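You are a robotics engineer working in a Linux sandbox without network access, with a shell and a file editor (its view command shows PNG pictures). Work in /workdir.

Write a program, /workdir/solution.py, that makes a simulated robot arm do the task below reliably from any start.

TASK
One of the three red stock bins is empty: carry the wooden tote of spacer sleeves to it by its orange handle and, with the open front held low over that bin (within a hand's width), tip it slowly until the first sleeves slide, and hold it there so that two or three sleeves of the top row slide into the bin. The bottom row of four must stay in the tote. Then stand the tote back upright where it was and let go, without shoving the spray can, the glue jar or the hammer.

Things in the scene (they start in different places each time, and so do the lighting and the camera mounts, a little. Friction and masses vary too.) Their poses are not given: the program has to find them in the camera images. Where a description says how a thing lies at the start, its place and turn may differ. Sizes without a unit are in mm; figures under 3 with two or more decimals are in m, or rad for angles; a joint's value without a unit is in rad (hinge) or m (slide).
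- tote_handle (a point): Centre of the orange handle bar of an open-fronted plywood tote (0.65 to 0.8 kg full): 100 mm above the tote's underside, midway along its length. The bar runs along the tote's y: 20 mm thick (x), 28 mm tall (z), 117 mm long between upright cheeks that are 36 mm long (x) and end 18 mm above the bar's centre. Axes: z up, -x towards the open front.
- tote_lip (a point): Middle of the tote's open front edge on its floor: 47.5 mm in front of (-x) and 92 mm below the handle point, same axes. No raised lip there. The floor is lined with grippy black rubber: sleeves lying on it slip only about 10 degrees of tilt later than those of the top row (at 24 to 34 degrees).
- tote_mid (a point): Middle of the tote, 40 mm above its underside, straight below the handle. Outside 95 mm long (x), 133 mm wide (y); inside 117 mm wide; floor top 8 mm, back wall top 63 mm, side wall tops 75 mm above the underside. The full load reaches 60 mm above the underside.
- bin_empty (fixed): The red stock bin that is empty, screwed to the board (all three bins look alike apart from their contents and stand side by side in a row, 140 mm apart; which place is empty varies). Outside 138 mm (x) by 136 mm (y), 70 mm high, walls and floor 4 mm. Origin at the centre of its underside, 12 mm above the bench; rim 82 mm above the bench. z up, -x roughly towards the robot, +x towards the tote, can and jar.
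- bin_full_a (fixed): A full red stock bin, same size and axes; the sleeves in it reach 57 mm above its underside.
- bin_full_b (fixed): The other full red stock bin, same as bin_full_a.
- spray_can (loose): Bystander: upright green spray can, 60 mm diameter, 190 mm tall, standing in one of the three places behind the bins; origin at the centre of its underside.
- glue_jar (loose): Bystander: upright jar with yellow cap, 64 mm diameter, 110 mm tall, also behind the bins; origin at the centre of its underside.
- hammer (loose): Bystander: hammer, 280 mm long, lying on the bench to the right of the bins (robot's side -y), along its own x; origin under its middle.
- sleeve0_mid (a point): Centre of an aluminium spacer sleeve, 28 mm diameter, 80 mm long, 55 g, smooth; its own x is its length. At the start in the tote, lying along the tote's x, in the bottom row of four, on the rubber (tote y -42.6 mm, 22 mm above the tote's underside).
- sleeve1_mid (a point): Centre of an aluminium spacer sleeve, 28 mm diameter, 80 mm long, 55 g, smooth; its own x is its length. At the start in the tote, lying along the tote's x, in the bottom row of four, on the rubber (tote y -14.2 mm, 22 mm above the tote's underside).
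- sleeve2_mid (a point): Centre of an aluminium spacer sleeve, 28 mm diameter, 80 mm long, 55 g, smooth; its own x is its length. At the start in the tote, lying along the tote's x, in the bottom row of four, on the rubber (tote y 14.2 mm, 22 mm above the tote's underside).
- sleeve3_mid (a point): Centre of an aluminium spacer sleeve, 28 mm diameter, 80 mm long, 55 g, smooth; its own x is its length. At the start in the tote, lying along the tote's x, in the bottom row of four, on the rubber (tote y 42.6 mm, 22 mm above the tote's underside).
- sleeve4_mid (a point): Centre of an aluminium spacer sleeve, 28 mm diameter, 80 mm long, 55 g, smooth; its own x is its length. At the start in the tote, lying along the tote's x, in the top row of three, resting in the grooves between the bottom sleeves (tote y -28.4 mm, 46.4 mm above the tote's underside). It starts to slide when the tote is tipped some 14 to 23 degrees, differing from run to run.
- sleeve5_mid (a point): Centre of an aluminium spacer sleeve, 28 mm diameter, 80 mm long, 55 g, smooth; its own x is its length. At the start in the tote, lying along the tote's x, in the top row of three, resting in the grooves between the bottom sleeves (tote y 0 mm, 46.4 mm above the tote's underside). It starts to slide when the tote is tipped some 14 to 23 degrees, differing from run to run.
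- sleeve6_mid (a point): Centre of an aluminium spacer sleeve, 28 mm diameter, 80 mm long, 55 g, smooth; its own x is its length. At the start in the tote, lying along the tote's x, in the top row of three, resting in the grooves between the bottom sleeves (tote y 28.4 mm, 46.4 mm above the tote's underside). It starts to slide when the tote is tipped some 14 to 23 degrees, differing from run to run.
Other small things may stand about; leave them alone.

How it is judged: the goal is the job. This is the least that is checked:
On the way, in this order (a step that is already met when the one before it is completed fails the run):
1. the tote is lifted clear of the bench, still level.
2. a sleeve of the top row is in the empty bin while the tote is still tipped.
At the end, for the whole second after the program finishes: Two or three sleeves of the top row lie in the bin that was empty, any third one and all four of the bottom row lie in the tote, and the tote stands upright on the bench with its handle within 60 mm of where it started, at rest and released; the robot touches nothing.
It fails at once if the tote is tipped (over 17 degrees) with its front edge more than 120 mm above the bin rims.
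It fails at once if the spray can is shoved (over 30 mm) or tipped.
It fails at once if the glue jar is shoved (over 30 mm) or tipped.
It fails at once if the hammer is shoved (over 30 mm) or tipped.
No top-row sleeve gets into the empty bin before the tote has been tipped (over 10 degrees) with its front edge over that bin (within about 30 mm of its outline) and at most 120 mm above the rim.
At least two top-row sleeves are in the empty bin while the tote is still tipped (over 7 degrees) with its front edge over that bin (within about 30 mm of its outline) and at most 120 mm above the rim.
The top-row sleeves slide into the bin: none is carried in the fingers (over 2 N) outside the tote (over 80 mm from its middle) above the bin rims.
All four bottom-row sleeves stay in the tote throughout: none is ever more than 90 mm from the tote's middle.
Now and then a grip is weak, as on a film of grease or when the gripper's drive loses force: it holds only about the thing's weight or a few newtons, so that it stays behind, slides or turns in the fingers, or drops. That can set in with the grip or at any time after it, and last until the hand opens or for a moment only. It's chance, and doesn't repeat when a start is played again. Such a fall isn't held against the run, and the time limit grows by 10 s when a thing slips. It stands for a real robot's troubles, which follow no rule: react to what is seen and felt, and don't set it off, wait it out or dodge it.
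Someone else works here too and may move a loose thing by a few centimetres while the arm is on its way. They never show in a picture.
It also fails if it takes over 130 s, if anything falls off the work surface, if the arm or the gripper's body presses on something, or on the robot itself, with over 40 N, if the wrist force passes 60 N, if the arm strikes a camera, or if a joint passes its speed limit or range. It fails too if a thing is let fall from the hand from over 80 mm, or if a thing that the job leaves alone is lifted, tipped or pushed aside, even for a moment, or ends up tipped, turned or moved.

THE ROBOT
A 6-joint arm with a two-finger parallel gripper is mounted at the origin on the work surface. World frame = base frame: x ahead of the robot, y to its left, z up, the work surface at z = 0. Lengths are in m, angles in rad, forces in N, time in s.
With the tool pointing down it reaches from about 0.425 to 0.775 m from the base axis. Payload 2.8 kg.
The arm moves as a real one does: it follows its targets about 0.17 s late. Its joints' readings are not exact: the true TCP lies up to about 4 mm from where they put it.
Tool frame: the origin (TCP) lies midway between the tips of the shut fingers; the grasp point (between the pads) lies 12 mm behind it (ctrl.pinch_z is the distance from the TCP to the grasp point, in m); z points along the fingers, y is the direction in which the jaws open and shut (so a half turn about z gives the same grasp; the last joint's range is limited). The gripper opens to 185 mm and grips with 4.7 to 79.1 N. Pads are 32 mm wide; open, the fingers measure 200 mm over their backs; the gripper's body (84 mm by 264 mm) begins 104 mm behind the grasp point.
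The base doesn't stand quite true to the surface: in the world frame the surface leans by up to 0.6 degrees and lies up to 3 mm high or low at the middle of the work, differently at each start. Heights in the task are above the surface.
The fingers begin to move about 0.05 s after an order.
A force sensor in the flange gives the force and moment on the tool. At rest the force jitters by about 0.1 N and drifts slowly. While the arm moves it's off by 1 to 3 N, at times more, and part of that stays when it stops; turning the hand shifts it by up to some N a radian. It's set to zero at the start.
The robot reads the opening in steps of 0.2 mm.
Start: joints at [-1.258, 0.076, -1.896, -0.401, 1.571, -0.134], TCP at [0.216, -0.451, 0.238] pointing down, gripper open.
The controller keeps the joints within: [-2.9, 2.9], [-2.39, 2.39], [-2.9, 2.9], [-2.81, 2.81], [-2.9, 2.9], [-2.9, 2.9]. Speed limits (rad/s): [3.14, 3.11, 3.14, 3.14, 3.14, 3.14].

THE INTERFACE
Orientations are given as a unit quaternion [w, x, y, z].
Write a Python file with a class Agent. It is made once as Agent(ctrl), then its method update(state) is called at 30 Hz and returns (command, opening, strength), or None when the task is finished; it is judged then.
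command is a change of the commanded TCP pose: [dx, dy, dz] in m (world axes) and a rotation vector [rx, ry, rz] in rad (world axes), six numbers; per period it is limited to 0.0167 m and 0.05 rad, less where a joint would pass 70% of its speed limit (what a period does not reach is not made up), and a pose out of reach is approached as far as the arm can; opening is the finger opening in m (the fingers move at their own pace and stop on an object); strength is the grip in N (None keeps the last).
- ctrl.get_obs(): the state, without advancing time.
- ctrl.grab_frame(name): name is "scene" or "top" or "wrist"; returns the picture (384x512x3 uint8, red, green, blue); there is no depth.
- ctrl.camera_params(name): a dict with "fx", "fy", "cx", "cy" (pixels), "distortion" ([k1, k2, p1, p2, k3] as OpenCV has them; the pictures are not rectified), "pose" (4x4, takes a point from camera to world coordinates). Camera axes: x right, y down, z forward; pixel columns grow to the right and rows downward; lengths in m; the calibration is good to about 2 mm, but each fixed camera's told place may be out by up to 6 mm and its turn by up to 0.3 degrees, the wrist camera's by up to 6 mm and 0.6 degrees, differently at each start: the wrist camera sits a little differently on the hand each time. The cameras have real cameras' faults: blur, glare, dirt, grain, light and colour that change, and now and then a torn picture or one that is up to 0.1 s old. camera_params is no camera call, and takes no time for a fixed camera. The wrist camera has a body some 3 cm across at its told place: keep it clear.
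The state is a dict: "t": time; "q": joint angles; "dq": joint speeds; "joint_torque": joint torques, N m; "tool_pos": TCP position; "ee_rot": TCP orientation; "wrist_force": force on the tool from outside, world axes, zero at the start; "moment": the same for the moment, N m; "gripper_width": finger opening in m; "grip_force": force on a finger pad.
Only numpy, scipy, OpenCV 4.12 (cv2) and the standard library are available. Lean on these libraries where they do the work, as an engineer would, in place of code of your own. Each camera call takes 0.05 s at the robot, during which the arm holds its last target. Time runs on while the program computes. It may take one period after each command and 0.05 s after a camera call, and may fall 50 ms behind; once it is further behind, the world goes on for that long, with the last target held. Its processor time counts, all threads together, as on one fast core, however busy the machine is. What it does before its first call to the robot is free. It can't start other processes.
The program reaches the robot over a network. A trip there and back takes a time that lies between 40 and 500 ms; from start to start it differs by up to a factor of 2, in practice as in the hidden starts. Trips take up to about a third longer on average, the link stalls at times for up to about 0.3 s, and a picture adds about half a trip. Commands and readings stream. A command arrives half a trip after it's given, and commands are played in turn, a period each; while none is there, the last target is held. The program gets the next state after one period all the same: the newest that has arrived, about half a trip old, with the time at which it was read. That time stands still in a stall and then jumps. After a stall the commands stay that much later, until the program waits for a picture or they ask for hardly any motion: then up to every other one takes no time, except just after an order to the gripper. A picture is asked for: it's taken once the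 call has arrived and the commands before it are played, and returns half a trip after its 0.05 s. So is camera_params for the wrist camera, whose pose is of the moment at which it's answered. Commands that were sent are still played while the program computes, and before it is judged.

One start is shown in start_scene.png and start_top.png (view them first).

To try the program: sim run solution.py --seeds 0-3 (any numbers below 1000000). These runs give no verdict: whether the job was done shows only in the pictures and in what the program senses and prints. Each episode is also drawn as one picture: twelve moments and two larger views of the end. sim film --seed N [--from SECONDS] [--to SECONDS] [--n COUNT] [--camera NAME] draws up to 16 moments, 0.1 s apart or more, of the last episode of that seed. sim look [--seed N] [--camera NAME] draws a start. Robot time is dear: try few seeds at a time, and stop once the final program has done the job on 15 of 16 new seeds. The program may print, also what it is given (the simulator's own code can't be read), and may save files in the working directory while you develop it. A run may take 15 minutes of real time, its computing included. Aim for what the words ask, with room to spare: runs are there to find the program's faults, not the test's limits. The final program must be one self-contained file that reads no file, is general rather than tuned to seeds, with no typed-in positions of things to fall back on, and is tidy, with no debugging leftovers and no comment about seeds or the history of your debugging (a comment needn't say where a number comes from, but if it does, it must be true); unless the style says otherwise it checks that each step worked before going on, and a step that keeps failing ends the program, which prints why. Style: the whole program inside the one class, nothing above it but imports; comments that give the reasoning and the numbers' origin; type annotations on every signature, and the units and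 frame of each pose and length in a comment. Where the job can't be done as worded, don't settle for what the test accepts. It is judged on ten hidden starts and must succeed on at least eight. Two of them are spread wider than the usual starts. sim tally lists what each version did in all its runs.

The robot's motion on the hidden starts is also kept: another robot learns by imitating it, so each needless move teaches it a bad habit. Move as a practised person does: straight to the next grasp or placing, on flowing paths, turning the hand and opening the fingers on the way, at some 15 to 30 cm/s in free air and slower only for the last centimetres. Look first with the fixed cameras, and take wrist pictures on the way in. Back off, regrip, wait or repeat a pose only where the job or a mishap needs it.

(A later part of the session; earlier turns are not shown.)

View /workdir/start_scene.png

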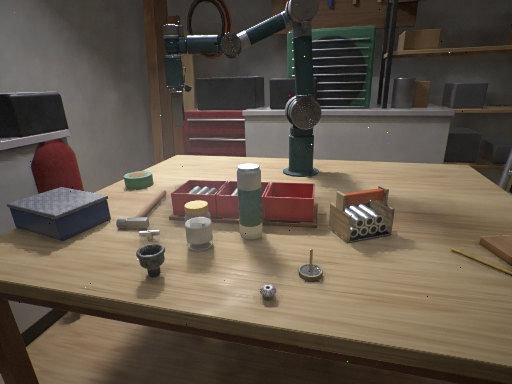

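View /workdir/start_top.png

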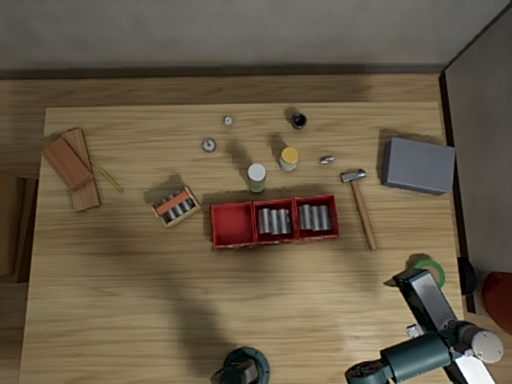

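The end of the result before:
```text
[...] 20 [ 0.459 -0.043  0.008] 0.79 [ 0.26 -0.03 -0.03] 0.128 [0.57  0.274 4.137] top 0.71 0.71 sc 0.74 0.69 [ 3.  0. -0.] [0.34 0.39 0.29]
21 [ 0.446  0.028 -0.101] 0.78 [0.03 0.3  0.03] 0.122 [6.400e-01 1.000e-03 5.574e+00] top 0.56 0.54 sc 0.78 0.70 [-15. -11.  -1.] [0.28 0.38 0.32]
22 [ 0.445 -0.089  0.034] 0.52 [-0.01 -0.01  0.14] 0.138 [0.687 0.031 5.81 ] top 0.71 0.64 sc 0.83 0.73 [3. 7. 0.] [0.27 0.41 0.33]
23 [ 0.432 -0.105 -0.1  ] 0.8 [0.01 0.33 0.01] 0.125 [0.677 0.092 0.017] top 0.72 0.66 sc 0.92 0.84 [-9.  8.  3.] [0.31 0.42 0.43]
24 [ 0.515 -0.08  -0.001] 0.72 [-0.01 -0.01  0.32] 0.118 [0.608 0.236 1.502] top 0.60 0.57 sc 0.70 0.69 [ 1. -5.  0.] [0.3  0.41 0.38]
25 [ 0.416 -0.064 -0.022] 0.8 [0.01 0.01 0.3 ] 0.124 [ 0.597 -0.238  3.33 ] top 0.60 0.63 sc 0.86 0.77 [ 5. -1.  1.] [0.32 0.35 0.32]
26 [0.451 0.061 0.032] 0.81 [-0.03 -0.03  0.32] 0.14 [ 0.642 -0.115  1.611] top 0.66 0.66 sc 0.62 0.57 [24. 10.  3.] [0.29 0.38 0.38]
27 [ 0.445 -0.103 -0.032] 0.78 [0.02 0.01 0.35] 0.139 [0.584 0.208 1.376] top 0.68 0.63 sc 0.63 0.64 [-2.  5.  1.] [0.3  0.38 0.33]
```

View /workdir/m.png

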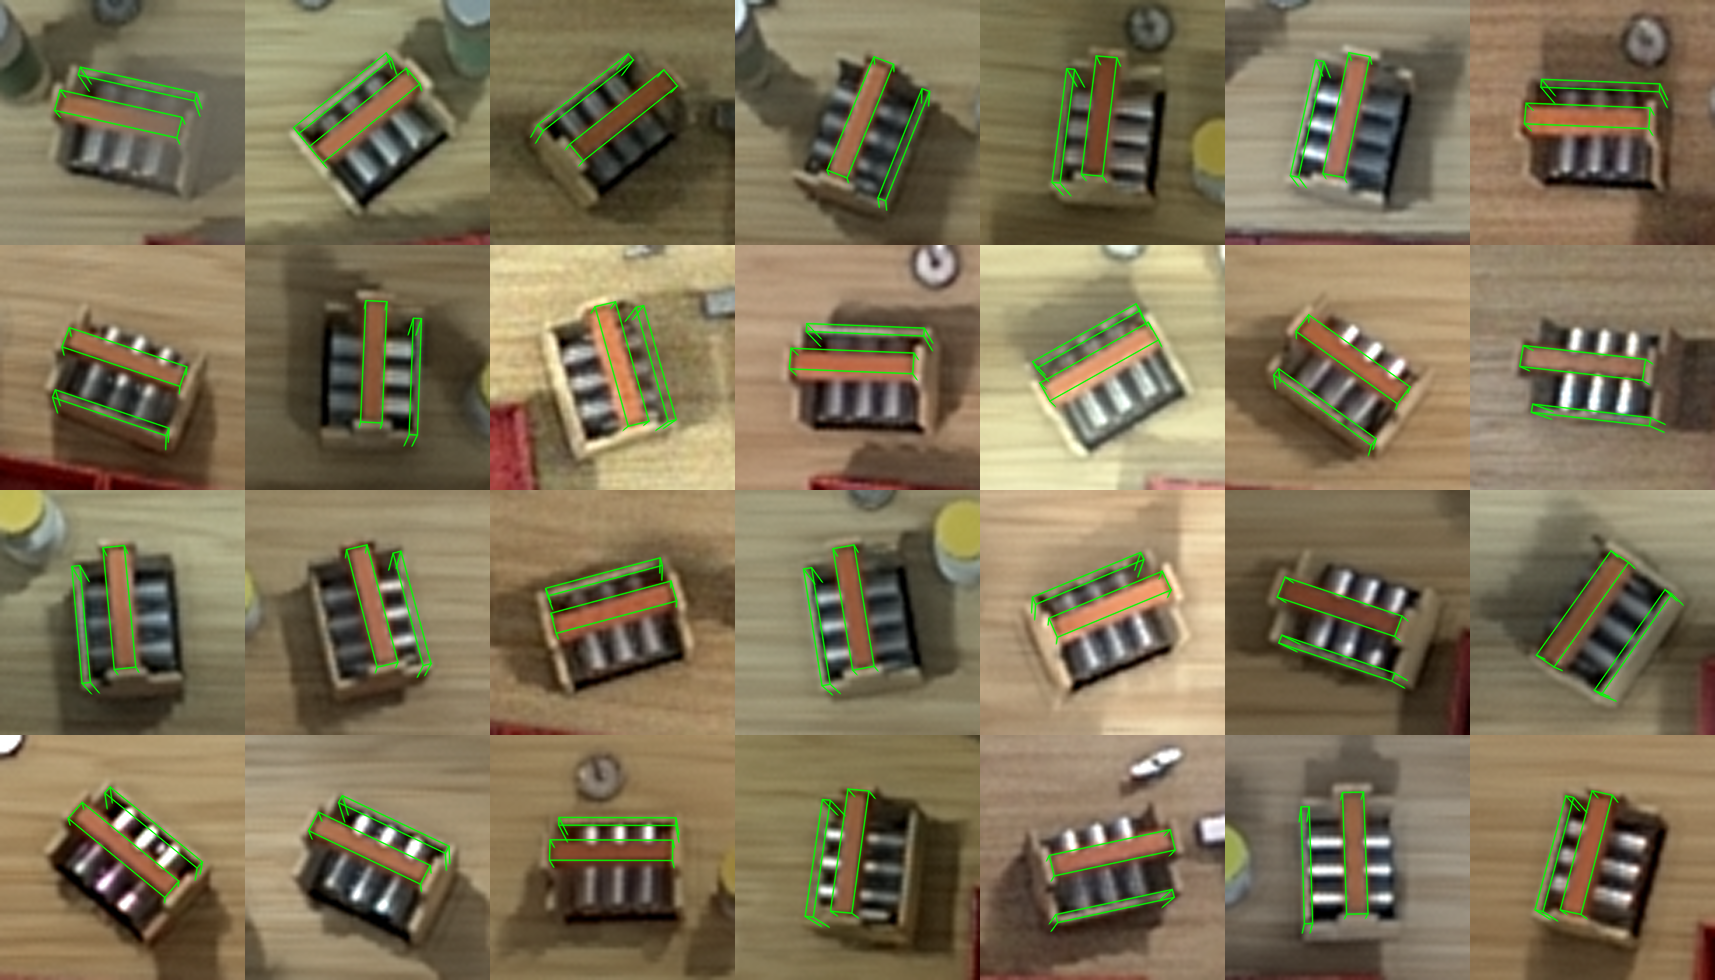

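```bash
cd /workdir; mkdir -p logs; (sed '/^if __name__/,$d' vis.py; cat <<'E'
import os
from scipy.signal import convolve
G=np.array([[0,1,0],[1,0,0],[0,0,-1.]]).T
def wrap(a): return (a+np.pi)%(2*np.pi)-np.pi
class Agent:
    def __init__(s,c): s.c=c;s.g=None;s.L=[];s.P=[];s.op=.065;s.F=45;s.tag=''
    def update(s,st):
        s.st=st
        if s.g is None: s.g=s.run()
        r=next(s.g,None)
        s.L.append(dict(st,h=s.h.copy(),tag=s.tag))
        if r is None: pickle.dump((s.L,s.P),open(f'/workdir/logs/x{s.id}.pkl','wb'))
        return r
    def pose(s,h):
        R=Rot.from_euler('ZY',h[3:]).as_matrix()@G
        return h[:3]+R[:,2]*.0115,R
    def step(s,h):
        p0,R0=s.pose(s.h);p1,R1=s.pose(h);s.h=h.copy()
        return np.r_[p1-p0,Rot.from_matrix(R1@R0.T).as_rotvec()],s.op,s.F
    def go(s,legs,w=19):
        P=[s.h[None]]
        for h,T in legs: P.append(np.linspace(P[-1][-1],h,int(T*30)+2)[1:])
        P=np.vstack(P);P=np.pad(P,((w,w),(0,0)),'edge');k=np.hanning(w+2)[1:-1];k/=k.sum()
        for h in convolve(P,k[:,None],'valid'): yield s.step(h)
    def wait(s,n):
        for i in range(n): yield s.step(s.h)
    def look(s,n):
        im=s.c.grab_frame(n);p=s.c.camera_params(n);s.P.append((n,s.tag,im,p,s.c.get_obs()));return mkview(im,p)
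    def run(s):
        st=s.st;R=Rot.from_quat(st['ee_rot'],scalar_first=True).as_matrix()
        s.h=np.r_[st['tool_pos']+[0,0,.0115],np.arctan2(R[1,1],R[0,1]),0]
        top=s.look('top');sc=s.look('scene')
        b,q=fit(top,BINS,find_bins(top),np.array([1,.5,0]),6000,(.005,.005,.03));T=T4(b)
        g=np.array([[x,y,.045] for x in np.linspace(-.03,.03,9) for y in np.linspace(-.035,.035,9)])
        k=np.argmax([(sample(top,(g+[0,y,0])@T[:3,:3].T+T[:3,3])[:,0]).mean() for y in(-.14,0,.14)])
        e=T[:2,3]+T[:2,1]*.14*(k-1)
        c=find_tote(top,b);w=np.array([1,1,.4])
        R=[fit(top,TOTE,np.array(c[1:])+[0,0,a],w) for a in(0,np.pi)];S=[fit(sc,TOTE,r[0],w) for r in R]
        t=R[int(R[1][1]+S[1][1]>R[0][1]+S[0][1])][0];s.id='%d'%(t[0]*1e3)
        mid=np.arctan2(t[1],t[0])-.11-np.pi/2
        psi=mid+wrap(2*(t[2]-mid))/2;sg=np.sign(np.cos(psi-t[2]))
        s.tag='app'
        yield from s.go([(np.r_[t[:2],.25,psi,0],3),(np.r_[t[:2],.175,psi,0],.5)])
        yield from s.wait(4)
        wv=s.look('wrist');t2,q=fit(wv,TOTE,t,w);print(s.id,t,t2,q,e)
        psi+=wrap(t2[2]-t[2]);A=np.r_[t2[:2],.102,psi,0]
        s.tag='desc';yield from s.go([(A+[0,0,.04,0,0],.3),(A,.5)],11)
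        s.tag='close';s.op=0;yield from s.wait(35);s.look('wrist')
        dirs=b[2]+np.array([np.pi/2,-np.pi/2]);d=wrap(dirs-t2[2]);j=abs(d).argmin();yaw=dirs[j];psi2=psi+d[j]
        def pour(a):
            u=np.array([np.cos(yaw),np.sin(yaw)])
            return np.r_[e+u*(.035+.0475*np.cos(a)-.102*np.sin(a)),.097+.102*np.cos(a)+.0475*np.sin(a),psi2,-sg*a]
        up=A+[0,0,.125,0,0];B=pour(0);B[2]=up[2]
        s.tag='carry';yield from s.go([(up,.8),(B,1.5),(pour(.16),.8)])
        s.tag='pre';yield from s.wait(15);s.look('wrist');yield from s.wait(15)
        s.tag='tip'
        for a in np.arange(.16,np.radians(24.5),np.radians(2.5)/30): yield s.step(pour(a))
        s.tag='hold';yield from s.wait(45);s.look('wrist');s.look('top');s.look('scene')
        s.tag='back';yield from s.go([(B,.9),(up,1.5),(A+[0,0,.015,0,0],.8),(A,.5)])
        s.tag='down';yield from s.wait(15);s.op=.065;yield from s.wait(20)
        s.tag='up';yield from s.go([(up,.7)]);yield from s.wait(10);s.look('wrist');s.look('top')
E
) > exp.py; sim run exp.py --seeds 4-5; ls logs pics
```

```text
seed 4: ran (34.21 s, 0.24 s of it while the program computed)
  peaks (forces smoothed over 0.04 s; joint_speed as a share of its limit): {'wrist_N': 10.32, 'joint_speed': 0.21}
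  printed:
    651 [0.65159999 0.14434498 1.57564359] [0.65642067 0.14477387 1.59159875] 0.835178379392055 [0.42694083 0.03203016]
seed 5: ran (35.14 s, 0.21 s of it while the program computed)
  peaks (forces smoothed over 0.04 s; joint_speed as a share of its limit): {'wrist_N': 10.41, 'joint_speed': 0.17}
  printed:
    619 [0.61909879 0.05349978 1.36760578] [0.62274755 0.05069061 1.34199698] 0.8230128568762379 [ 0.42902673 -0.06818195]
seed 4 drawn, picture: /workdir/pics/film_30_4.png
seed 5 drawn, picture: /workdir/pics/film_30_5.png
2 run
logs:
x619.pkl
x651.pkl

pics:
film_30_4.png
film_30_5.png
look_1.png
look_2.png
look_3.png
look_4.png
look_5.png
look_6.png
look_7.png
look_8.png
```

```bash
cd /workdir; cat > plot.py <<'E'
import pickle,cv2,numpy as np,sys
def plot(t,Y,name,W=1500,H=170,tags=None):
    im=np.full((H,W,3),255,'u1');Y=np.array(Y).reshape(len(t),-1);lo,hi=Y.min(),Y.max()+1e-9
    X=(t-t[0])/(t[-1]-t[0])*(W-1)
    for s in range(int(t[0])+1,int(t[-1])+1):
        x=int((s-t[0])/(t[-1]-t[0])*W);cv2.line(im,(x,0),(x,H),(225,)*3);cv2.putText(im,str(s),(x,H-3),0,.35,(0,0,0))
    for y,c in zip(Y.T,[(0,0,255),(0,160,0),(255,0,0),(0,0,0),(200,0,200),(0,180,180)]):
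        cv2.polylines(im,[np.int32(np.c_[X,(hi-y)/(hi-lo)*(H-10)+5])],False,c)
    if tags:
        for i in range(1,len(t)):
            if tags[i]!=tags[i-1]:cv2.putText(im,tags[i],(int(X[i]),40+12*(i%3)),0,.45,(0,0,0))
    cv2.putText(im,f'{name} [{lo:.3f},{hi:.3f}]',(3,14),0,.5,(0,0,0));cv2.line(im,(0,H-1),(W,H-1),0)
    return im
if __name__=='__main__':
    L,P=pickle.load(open(sys.argv[1],'rb'))[:2]
    if len(sys.argv)>2:L=[l for l in L if float(sys.argv[2])<l['t']<float(sys.argv[3])]
    g=lambda k:np.array([l[k] for l in L]);t=g('t');z=(lambda a:a-a[0]) if len(sys.argv)>2 else (lambda a:a)
    cv2.imwrite('m.png',np.vstack([plot(t,z(g('wrist_force')),'F',H=280,tags=[l['tag'] for l in L]),plot(t,z(g('moment')),'M',H=280),plot(t,g('h')[:,4],'lean',H=100),plot(t,z(g('tool_pos')),'pos'),plot(t,g('grip_force'),'grip',H=100),plot(t,np.minimum(g('gripper_width'),.03),'w',H=100),plot(t,g('q'),'q')]))
    I=[p[2][...,::-1] for p in P];I+=[I[0]*0]*(-len(I)%4)
    cv2.imwrite('m1.png',np.vstack([np.hstack(I[i:i+4]) for i in range(0,len(I),4)]))
E
python3 plot.py logs/x651.pkl
```

View /workdir/m.png

View /workdir/m1.png

View /workdir/pics/film_30_5.png

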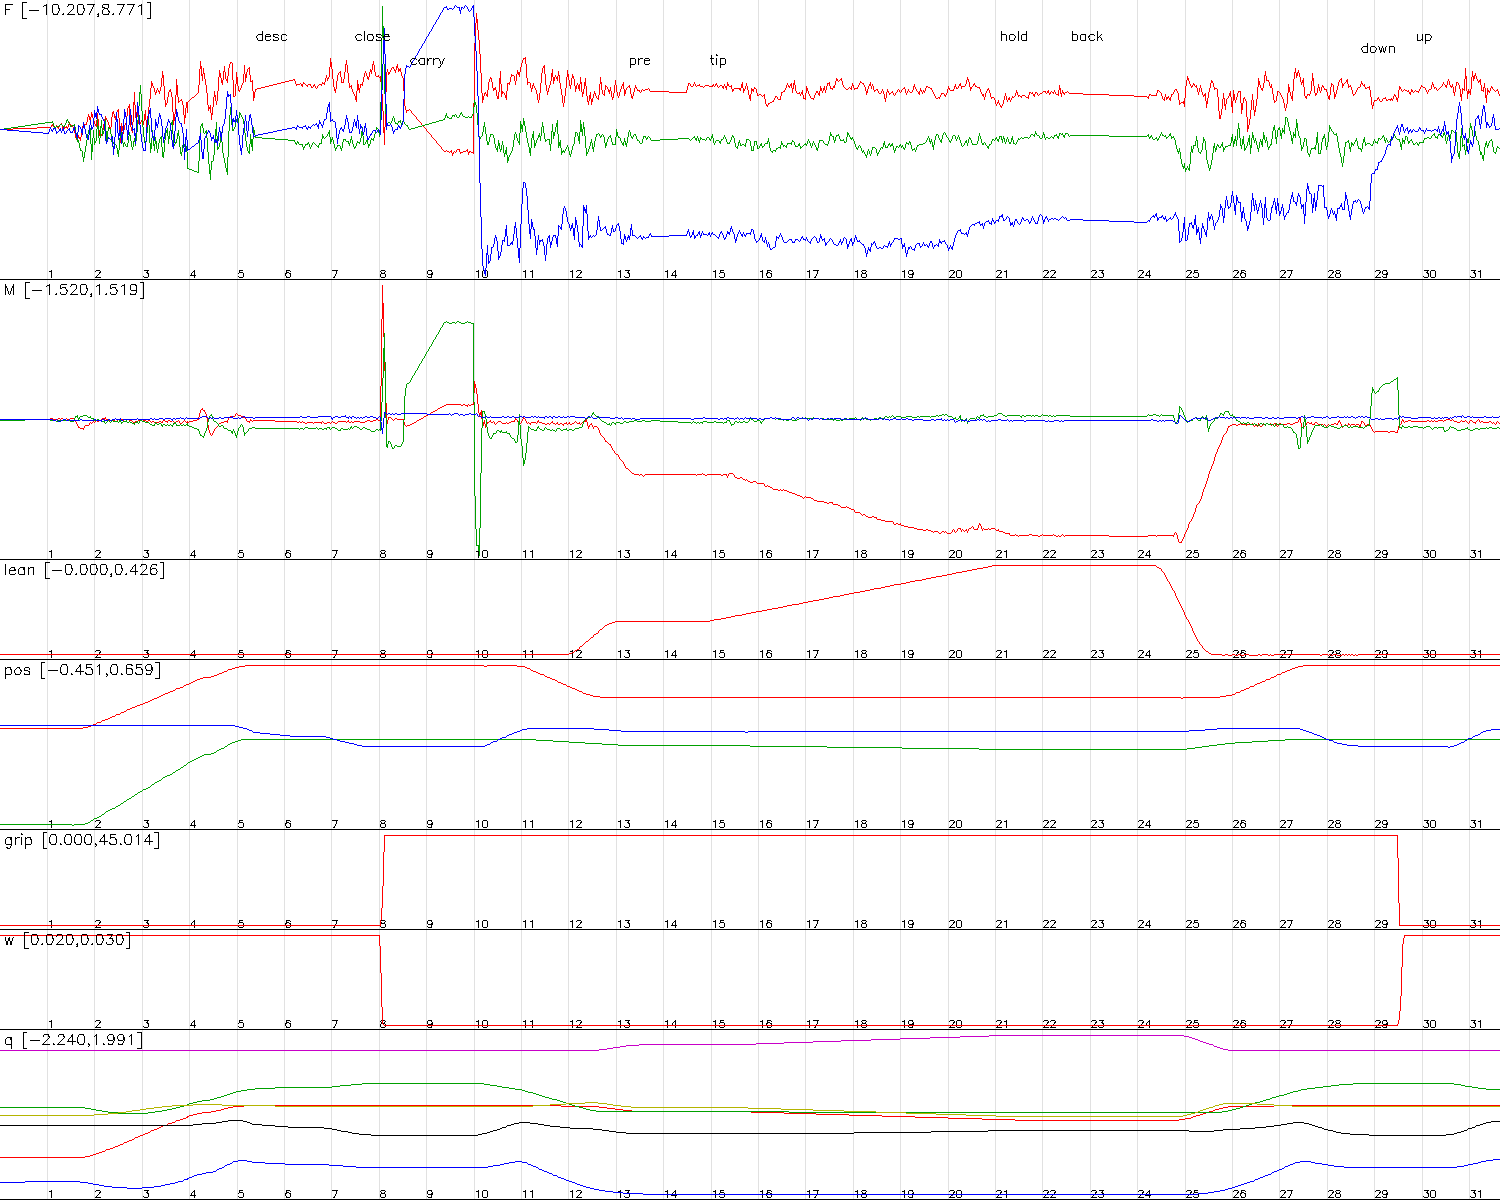

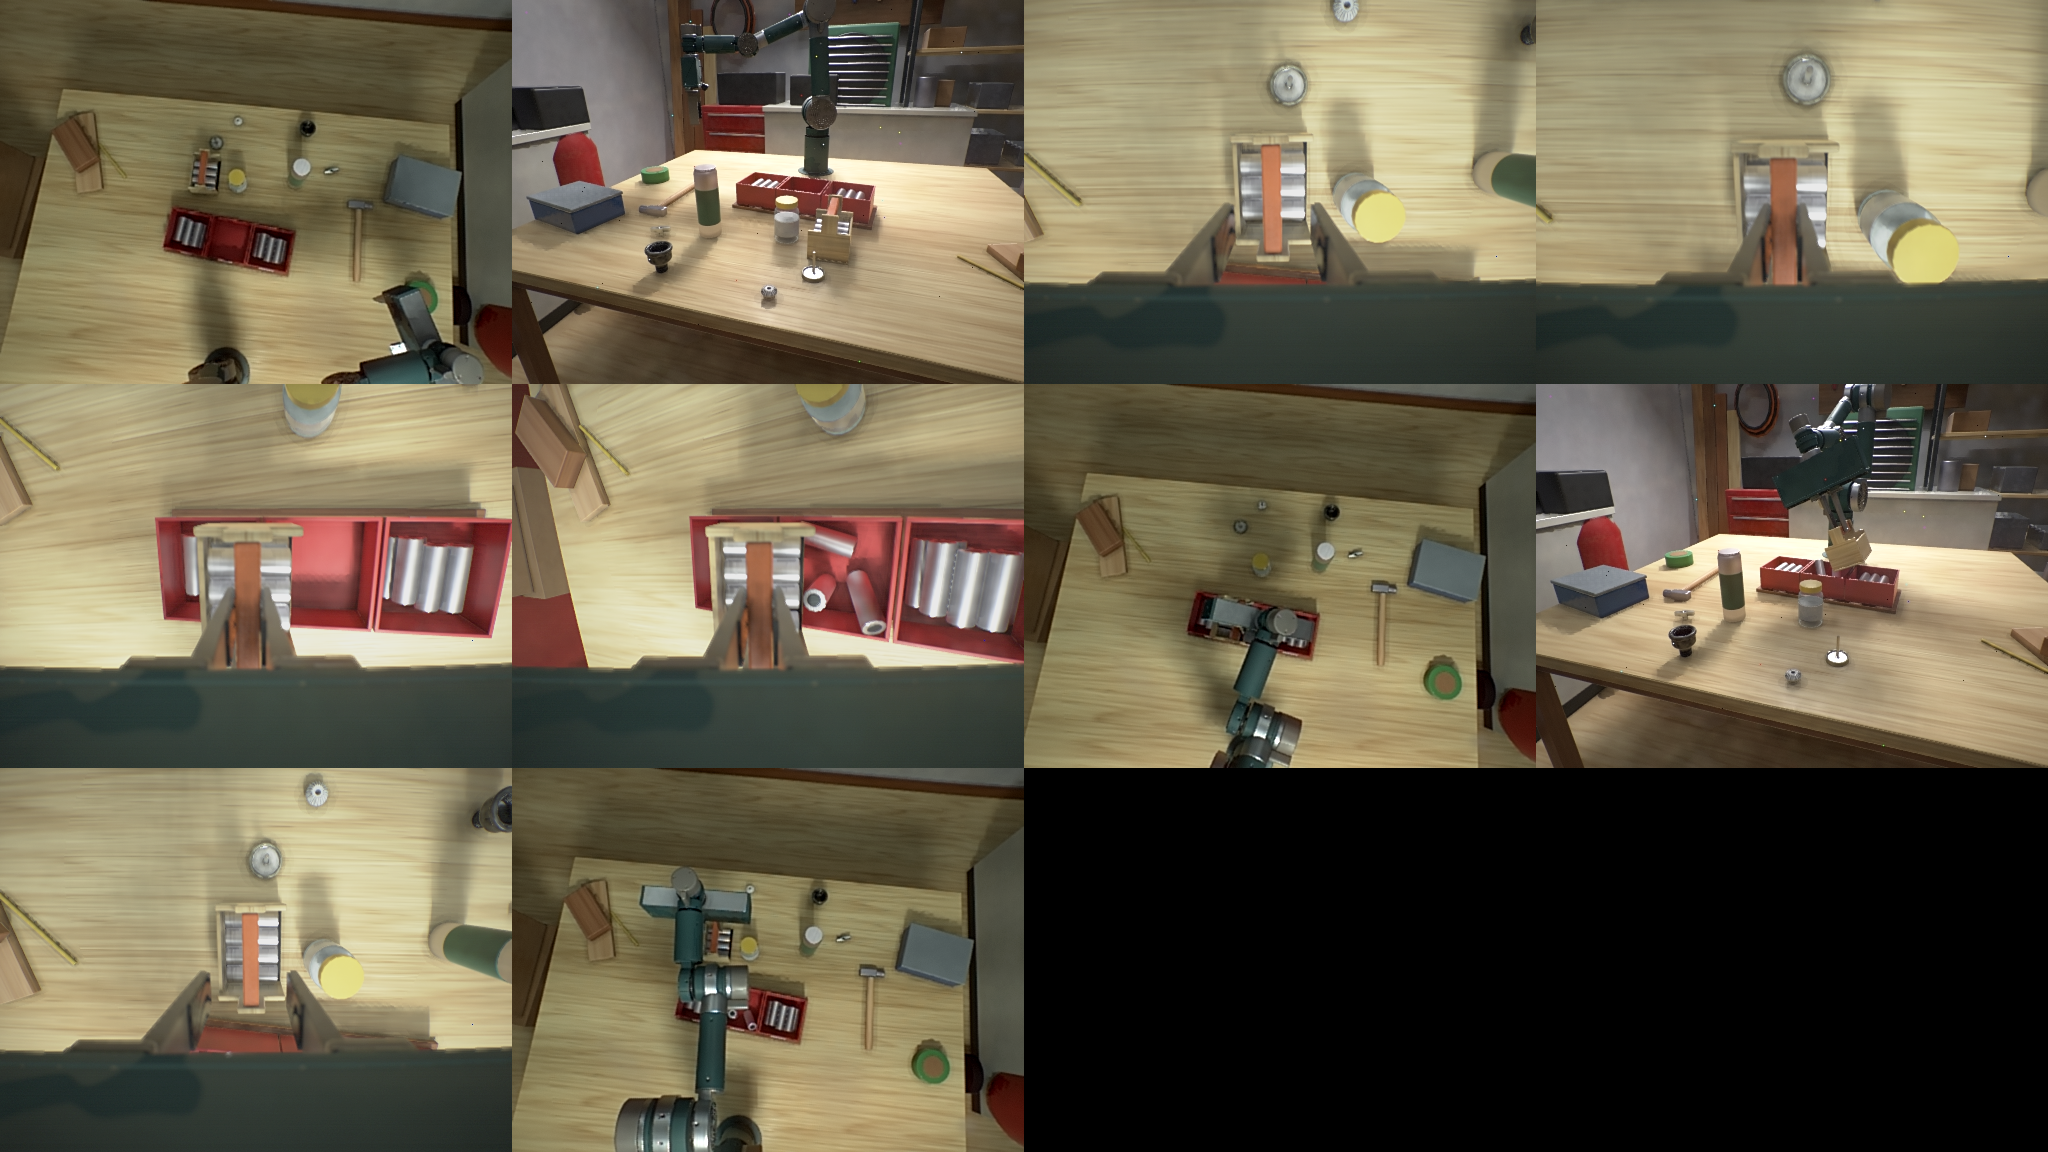

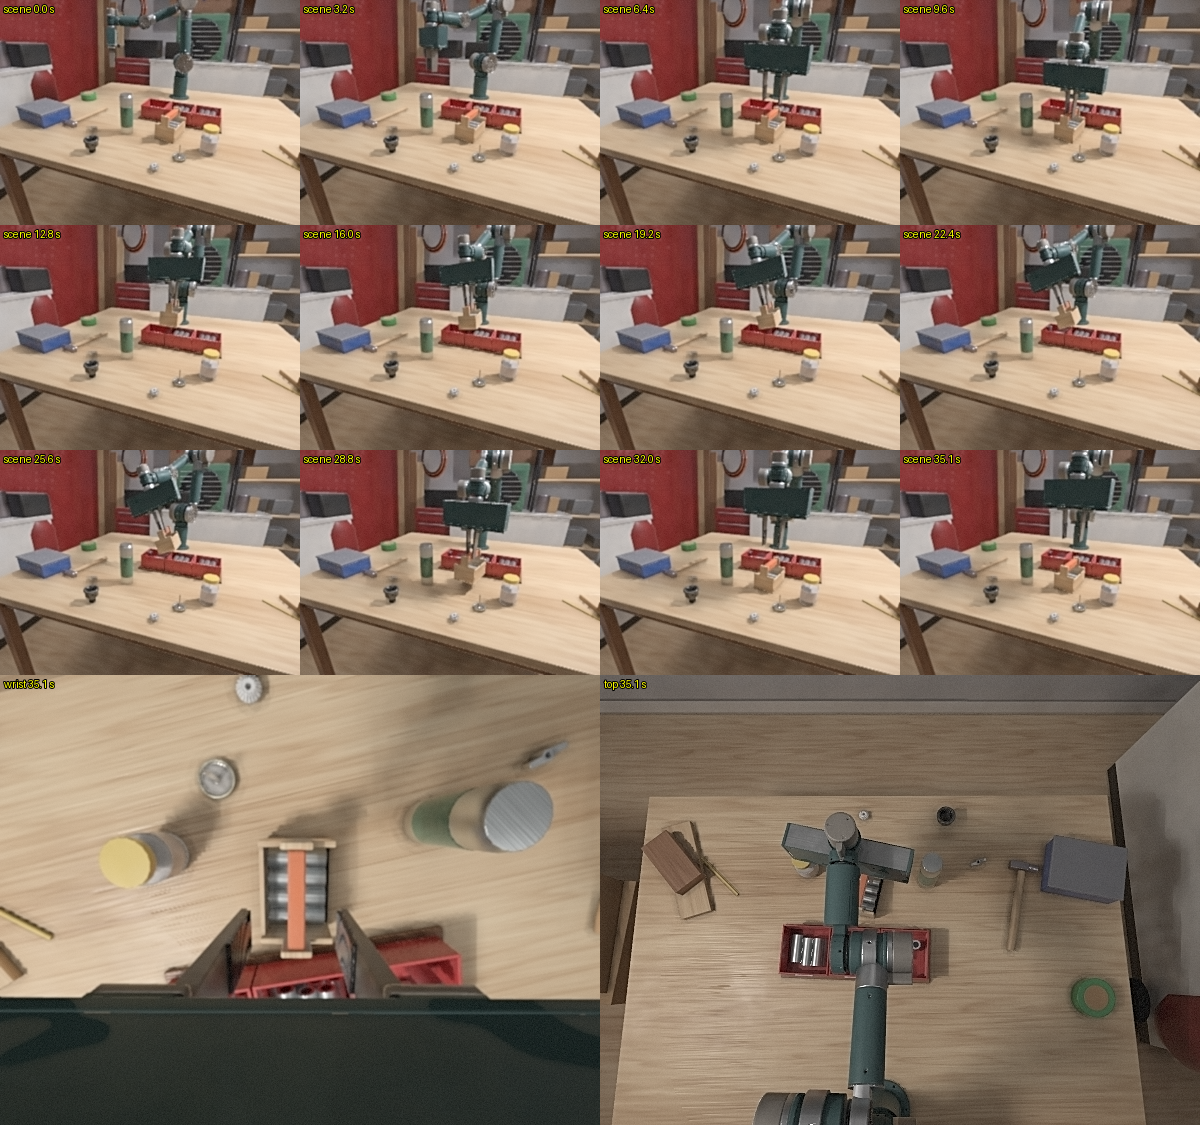

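```bash
cd /workdir; python3 plot.py logs/x651.pkl 14 22.3; python3 -c "
import cv2;cv2.imwrite('a.png',cv2.imread('m.png')[:660])"; python3 plot.py logs/x619.pkl 14.9 23.3; python3 -c "
import cv2,numpy as np;cv2.imwrite('m.png',np.vstack([cv2.imread('a.png'),cv2.imread('m.png')[:660]]))"
python3 - <<'E'
import pickle,numpy as np,cv2
from scipy.spatial.transform import Rotation as Rot
from scipy.optimize import least_squares
O=[]
Q=[];X=[]
for f in('651','619'):
    L,P=pickle.load(open(f'logs/x{f}.pkl','rb'))
    for p in P:
        if p[0]=='wrist' and p[1] in('app','pre','hold'): O.append(cv2.resize(p[2][110:300,170:380,::-1],None,fx=3,fy=3,interpolation=cv2.INTER_CUBIC))
    Q+=[l['q'] for l in L];X+=[np.r_[l['tool_pos'],l['ee_rot']] for l in L]
    for i in range(1,len(L)):
        if L[i]['tag']!=L[i-1]['tag']: l=L[i-1];print(l['tag'],round(l['t'],2),l['q'].round(2),l['tool_pos'].round(4),l['h'].round(4),l['gripper_width'])
cv2.imwrite('m1.png',np.vstack([np.hstack(O[:3]),np.hstack(O[3:])]))
Q=np.array(Q);X=np.array(X);R=Rot.from_quat(X[:,3:],scalar_first=True).as_matrix()
def res(p):
    d1,a2,a3,a4,d4,d6=p
    q=Q.T;W=X[:,:3]-R[:,:,2]*d6
    r=a2*np.sin(q[1])+a3*np.sin(q[1]-q[2])+a4*np.sin(q[1]-q[2]+q[3]);z=d1+a2*np.cos(q[1])+a3*np.cos(q[1]-q[2])+a4*np.cos(q[1]-q[2]+q[3])
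    return (np.c_[r*np.cos(q[0])-d4*np.sin(q[0]),r*np.sin(q[0])+d4*np.cos(q[0]),z]-W).ravel()
r=least_squares(res,[.2,.4,.3,.15,.06,.3]);print(r.x,abs(r.fun).max())
E
```

View /workdir/m.png

View /workdir/m1.png

```text
app 5.36 [ 0.12  0.56 -1.38 -0.37  1.57  0.11] [0.6529 0.1435 0.1935] [ 0.6516  0.1443  0.175  -1.5659  0.    ] 0.064944
desc 7.45 [ 0.12  0.68 -1.5  -0.6   1.57  0.1 ] [0.6565 0.1445 0.111 ] [ 0.6564  0.1448  0.102  -1.55    0.    ] 0.064944
close 8.61 [ 0.12  0.71 -1.52 -0.66  1.57  0.1 ] [0.6568 0.1448 0.0917] [ 0.6564  0.1448  0.102  -1.55    0.    ] 0.019888
carry 13.22 [-0.01 -0.04 -2.2  -0.6   1.7   0.1 ] [0.4342 0.1009 0.1984] [ 0.4337  0.0973  0.2053 -1.6733  0.16  ] 0.019888
pre 14.93 [-0.03 -0.03 -2.21 -0.62  1.73  0.07] [0.434  0.0987 0.1947] [ 0.4337  0.0973  0.2053 -1.6733  0.16  ] 0.019888
tip 21.07 [-0.24 -0.07 -2.24 -0.54  1.97 -0.15] [0.4315 0.0742 0.1997] [ 0.4306  0.0679  0.2095 -1.6733  0.4262] 0.019888
hold 22.57 [-0.26 -0.07 -2.24 -0.53  1.99 -0.17] [0.431  0.0723 0.1995] [ 0.4306  0.0679  0.2095 -1.6733  0.4262] 0.019888
back 28.68 [ 0.12  0.7  -1.51 -0.64  1.57  0.1 ] [0.657  0.1444 0.096 ] [ 0.6564  0.1448  0.102  -1.55   -0.    ] 0.019888
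down 29.84 [ 0.12  0.71 -1.52 -0.66  1.57  0.1 ] [0.6571 0.1443 0.092 ] [ 0.6564  0.1448  0.102  -1.55   -0.    ] 0.06336
app 5.44 [-0.02  0.45 -1.59 -0.47  1.57  0.18] [0.6205 0.0529 0.1859] [ 0.6191  0.0535  0.175  -1.774   0.    ] 0.064944
desc 7.6 [-0.03  0.57 -1.7  -0.69  1.57  0.2 ] [0.6228 0.0507 0.114 ] [ 0.6227  0.0507  0.102  -1.7996  0.    ] 0.064944
close 8.75 [-0.03  0.61 -1.72 -0.76  1.57  0.2 ] [0.6232 0.0502 0.0918] [ 0.6227  0.0507  0.102  -1.7996  0.    ] 0.019888
carry 13.49 [-0.23 -0.06 -2.18 -0.53  1.69 -0.17] [0.4332 0.0019 0.2002] [ 0.4328 -0.0026  0.2053 -1.6284  0.16  ] 0.019888
pre 15.35 [-0.26 -0.05 -2.19 -0.54  1.73 -0.21] [ 0.4331 -0.0013  0.1947] [ 0.4328 -0.0026  0.2053 -1.6284  0.16  ] 0.019888
tip 21.48 [-0.46 -0.03 -2.11 -0.35  1.94 -0.43] [ 0.4317 -0.0256  0.1997] [ 0.4311 -0.0322  0.2095 -1.6284  0.4262] 0.019888
hold 22.98 [-0.47 -0.02 -2.1  -0.32  1.96 -0.45] [ 0.4315 -0.0278  0.1998] [ 0.4311 -0.0322  0.2095 -1.6284  0.4262] 0.019888
back 29.37 [-0.03  0.6  -1.72 -0.74  1.57  0.2 ] [0.6235 0.0501 0.0975] [ 0.6227  0.0507  0.102  -1.7996 -0.    ] 0.019888
down 30.54 [-0.03  0.61 -1.72 -0.76  1.57  0.2 ] [0.6231 0.0505 0.0913] [ 0.6227  0.0507  0.102  -1.7996 -0.    ] 0.060368
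[0.26358 0.36394 0.2775  0.21233 0.06682 0.27965] 4.440892098500626e-16
```

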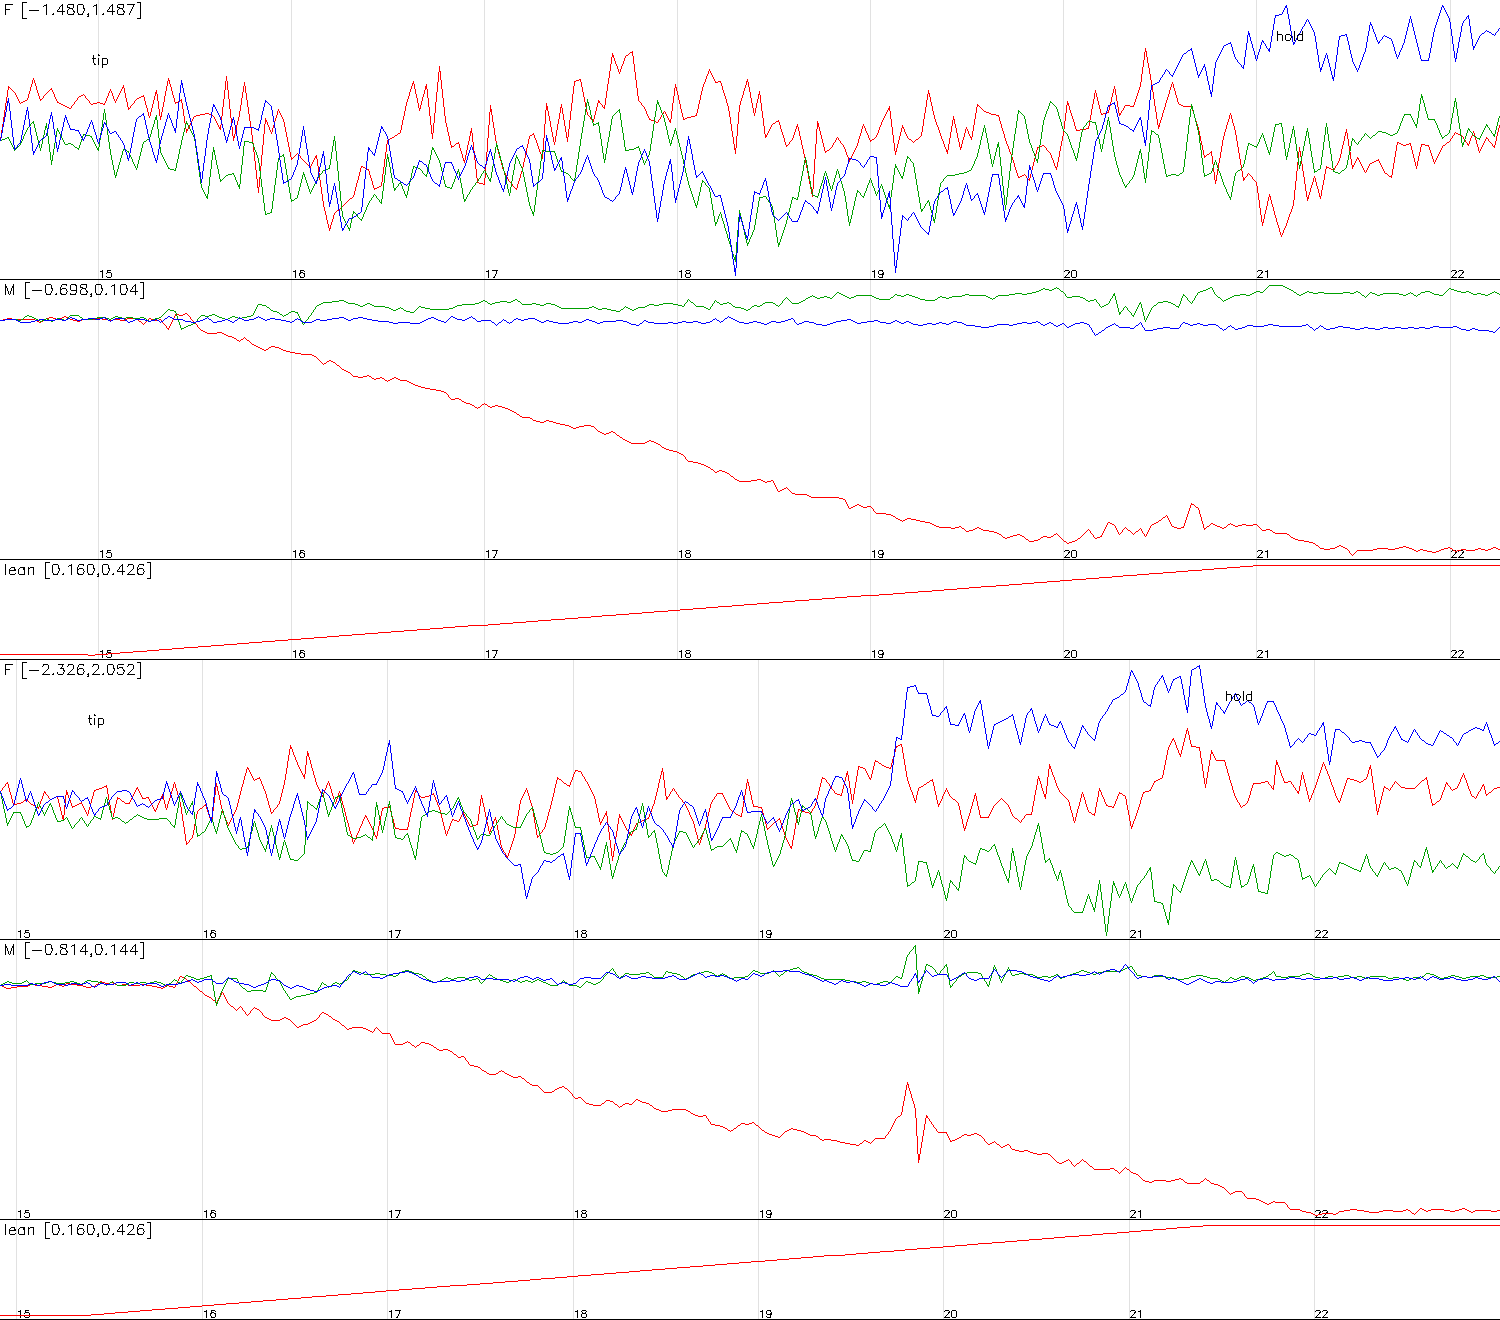

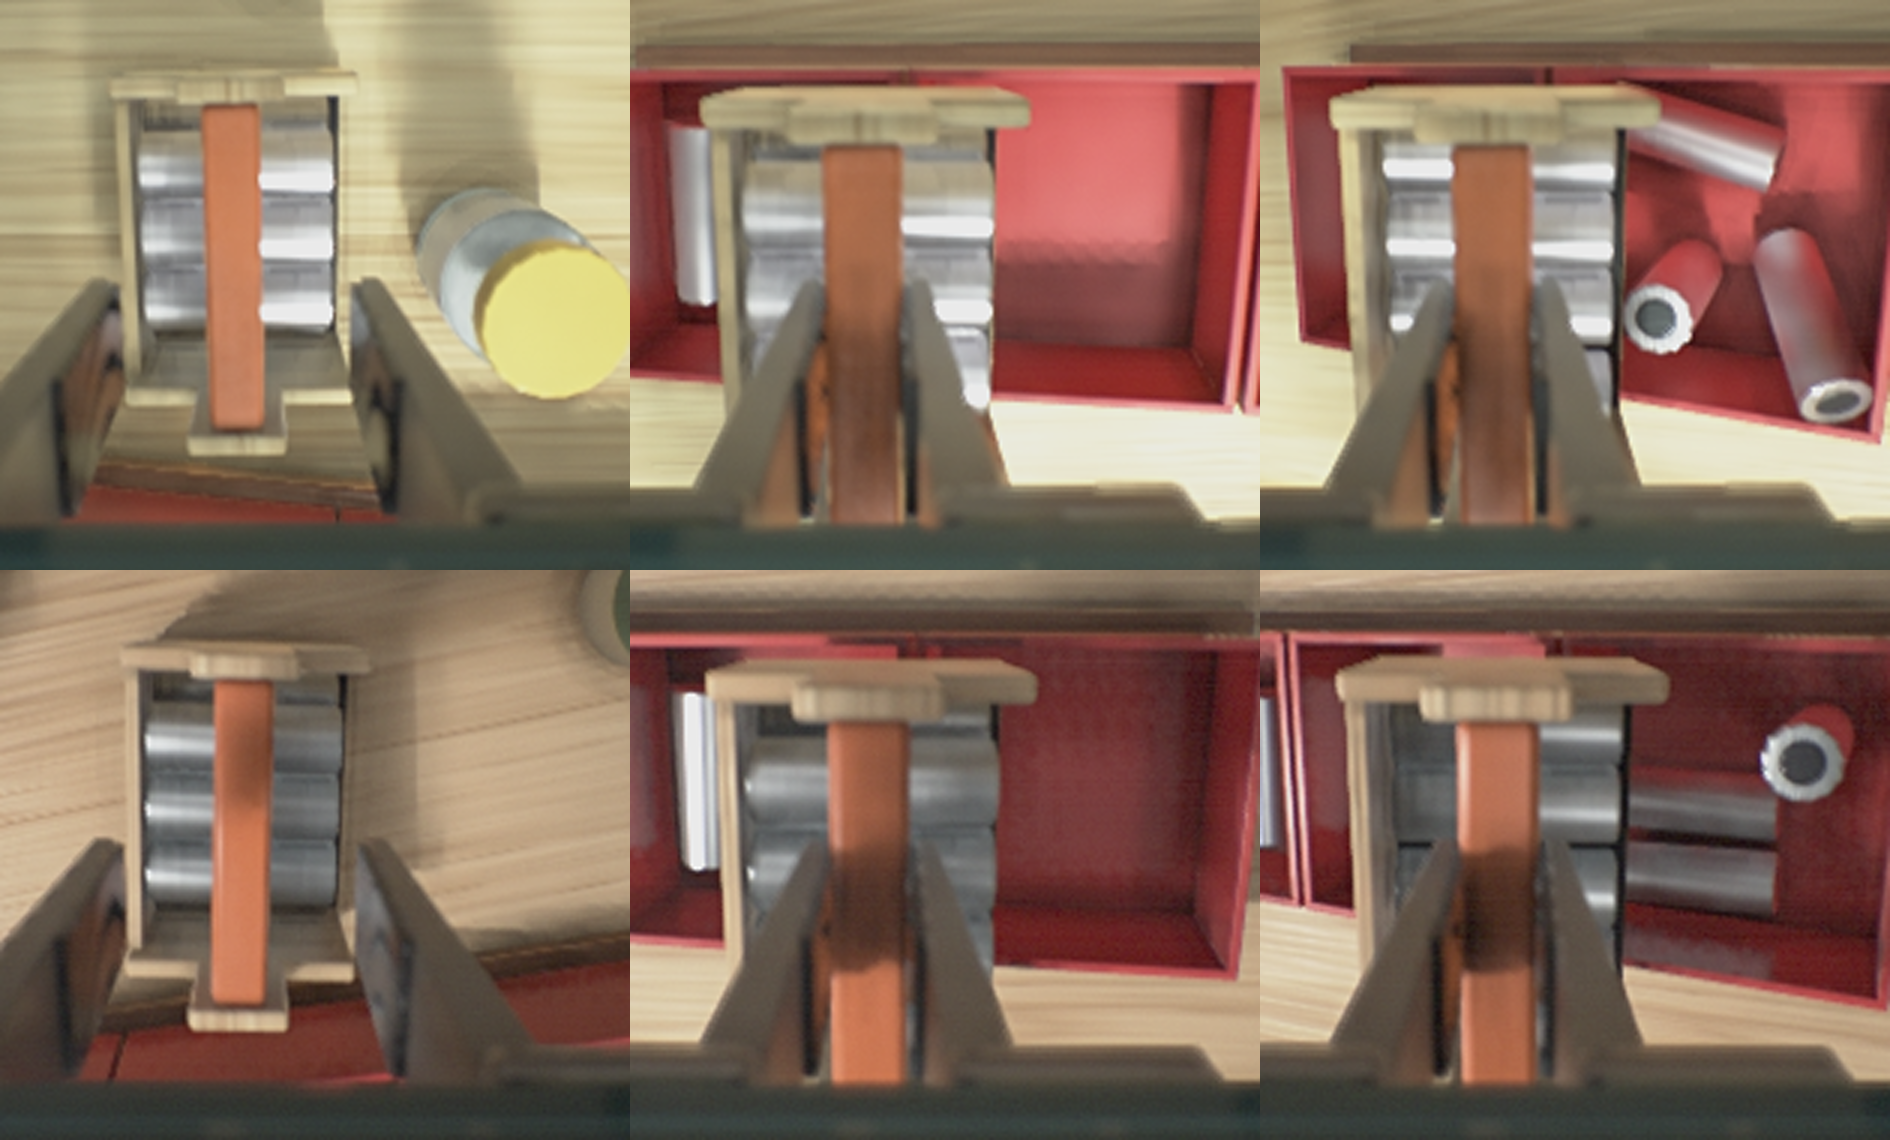

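```bash
cd /workdir; cat > drop.py <<'E'
import numpy as np
rng=np.random.default_rng(0)
Hs=np.array([.006,.012,.02,.03,.045,.06,.08]);Ss=np.array([-.0,.015,.03,.045,.055]);n=60
H,S,_=[a.ravel() for a in np.meshgrid(Hs,Ss,np.arange(n),indexing='ij')];N=len(H)
on=np.radians(rng.uniform(14,23,N));th=on+np.radians(rng.uniform(.7,2.5,N));mu=np.tan(on);muf=rng.uniform(.25,.6,N)
S=S+rng.normal(0,.004,N)
# complex plane, +x = pour direction, origin bin centre on the bench
e=np.exp(-1j*th);lip=-S+1j*(.082+H);piv=lip+e*(-.007+.034j)
p=piv+e*(-.005+.0125j);v=e*np.sqrt(2*9.81*(np.sin(th)-mu*np.cos(th))*.035);a=-th.copy();w=np.zeros(N)
m=.055;I=m*(.08**2/12+(.014**2+.008**2)/4);dt=5e-5;k=2e4;c=25
def con(r,nrm,pen,mu):
    vc=v+1j*w*r;vn=(vc*nrm.conj()).real;vt=(vc*nrm.conj()).imag
    fn=np.where(pen>0,np.maximum(k*pen-c*vn,0),0);F=nrm*(fn-1j*np.clip(60*vt,-mu*fn,mu*fn));return F,(r.conj()*F).imag
one=np.ones(N,complex)
for i in range(int(1.3/dt)):
    E=np.exp(1j*a);F=-1j*9.81*m*one;T=0
    for q,mm,hh in((piv,mu,.0125),(lip+e*.008j,.6,.014)):
        l=(q-p)*E.conj();pen=np.where((abs(l.real)<.04)&(l.imag<-.008),l.imag+hh,-1);f,t=con(q-p,1j*E,pen,mm);F=F+f;T=T+t
    for cx in(.04+.014j,.04-.014j,-.04+.014j,-.04-.014j):
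        r=cx*E;x=p+r
        f,t=con(r,1j*one,.016-x.imag,muf);F=F+f;T=T+t
        f,t=con(r,-np.sign(x.real)*one,np.where((x.imag<.082)&(abs(x.real)<.07),abs(x.real)-.065,-1),muf);F=F+f;T=T+t
    v=v+F/m*dt;w=w+T/I*dt;p=p+v*dt;a=a+w*dt
sh=(len(Hs),len(Ss),n)
print('rows height',Hs,'cols setback',Ss)
print('upright/leaning');print((abs(np.sin(a))>.5).reshape(sh).mean(2).round(2))
print('went over');print((np.cos(a)<0).reshape(sh).mean(2).round(2))
print('out');print((abs(p.real)>.065).reshape(sh).mean(2).round(2))
E
time python3 drop.py
```

```text
rows height [0.006 0.012 0.02  0.03  0.045 0.06  0.08 ] cols setback [-0.     0.015  0.03   0.045  0.055]
upright/leaning
[[0.03 0.   0.22 0.8  0.57]
 [0.17 0.27 0.28 0.85 0.52]
 [0.25 0.38 0.32 0.97 0.57]
 [0.5  0.47 0.63 0.9  0.75]
 [0.4  0.47 0.55 0.82 0.87]
 [0.15 0.23 0.55 0.8  0.48]
 [0.02 0.   0.02 0.33 0.28]]
went over
[[1.   1.   0.9  0.9  1.  ]
 [0.87 0.85 0.9  0.82 0.93]
 [0.65 0.68 0.8  0.73 0.62]
 [0.58 0.4  0.45 0.38 0.42]
 [0.63 0.38 0.37 0.32 0.4 ]
 [0.85 0.8  0.62 0.73 0.65]
 [0.98 1.   0.98 0.83 0.95]]
out
[[0.78 1.   0.73 0.05 0.  ]
 [0.45 0.72 0.7  0.08 0.  ]
 [0.43 0.53 0.62 0.   0.22]
 [0.13 0.27 0.23 0.07 0.18]
 [0.27 0.15 0.05 0.   0.  ]
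 [0.67 0.7  0.23 0.   0.02]
 [0.88 1.   0.87 0.22 0.03]]

real	1m3.732s
user	1m0.682s
sys	0m0.149s
```

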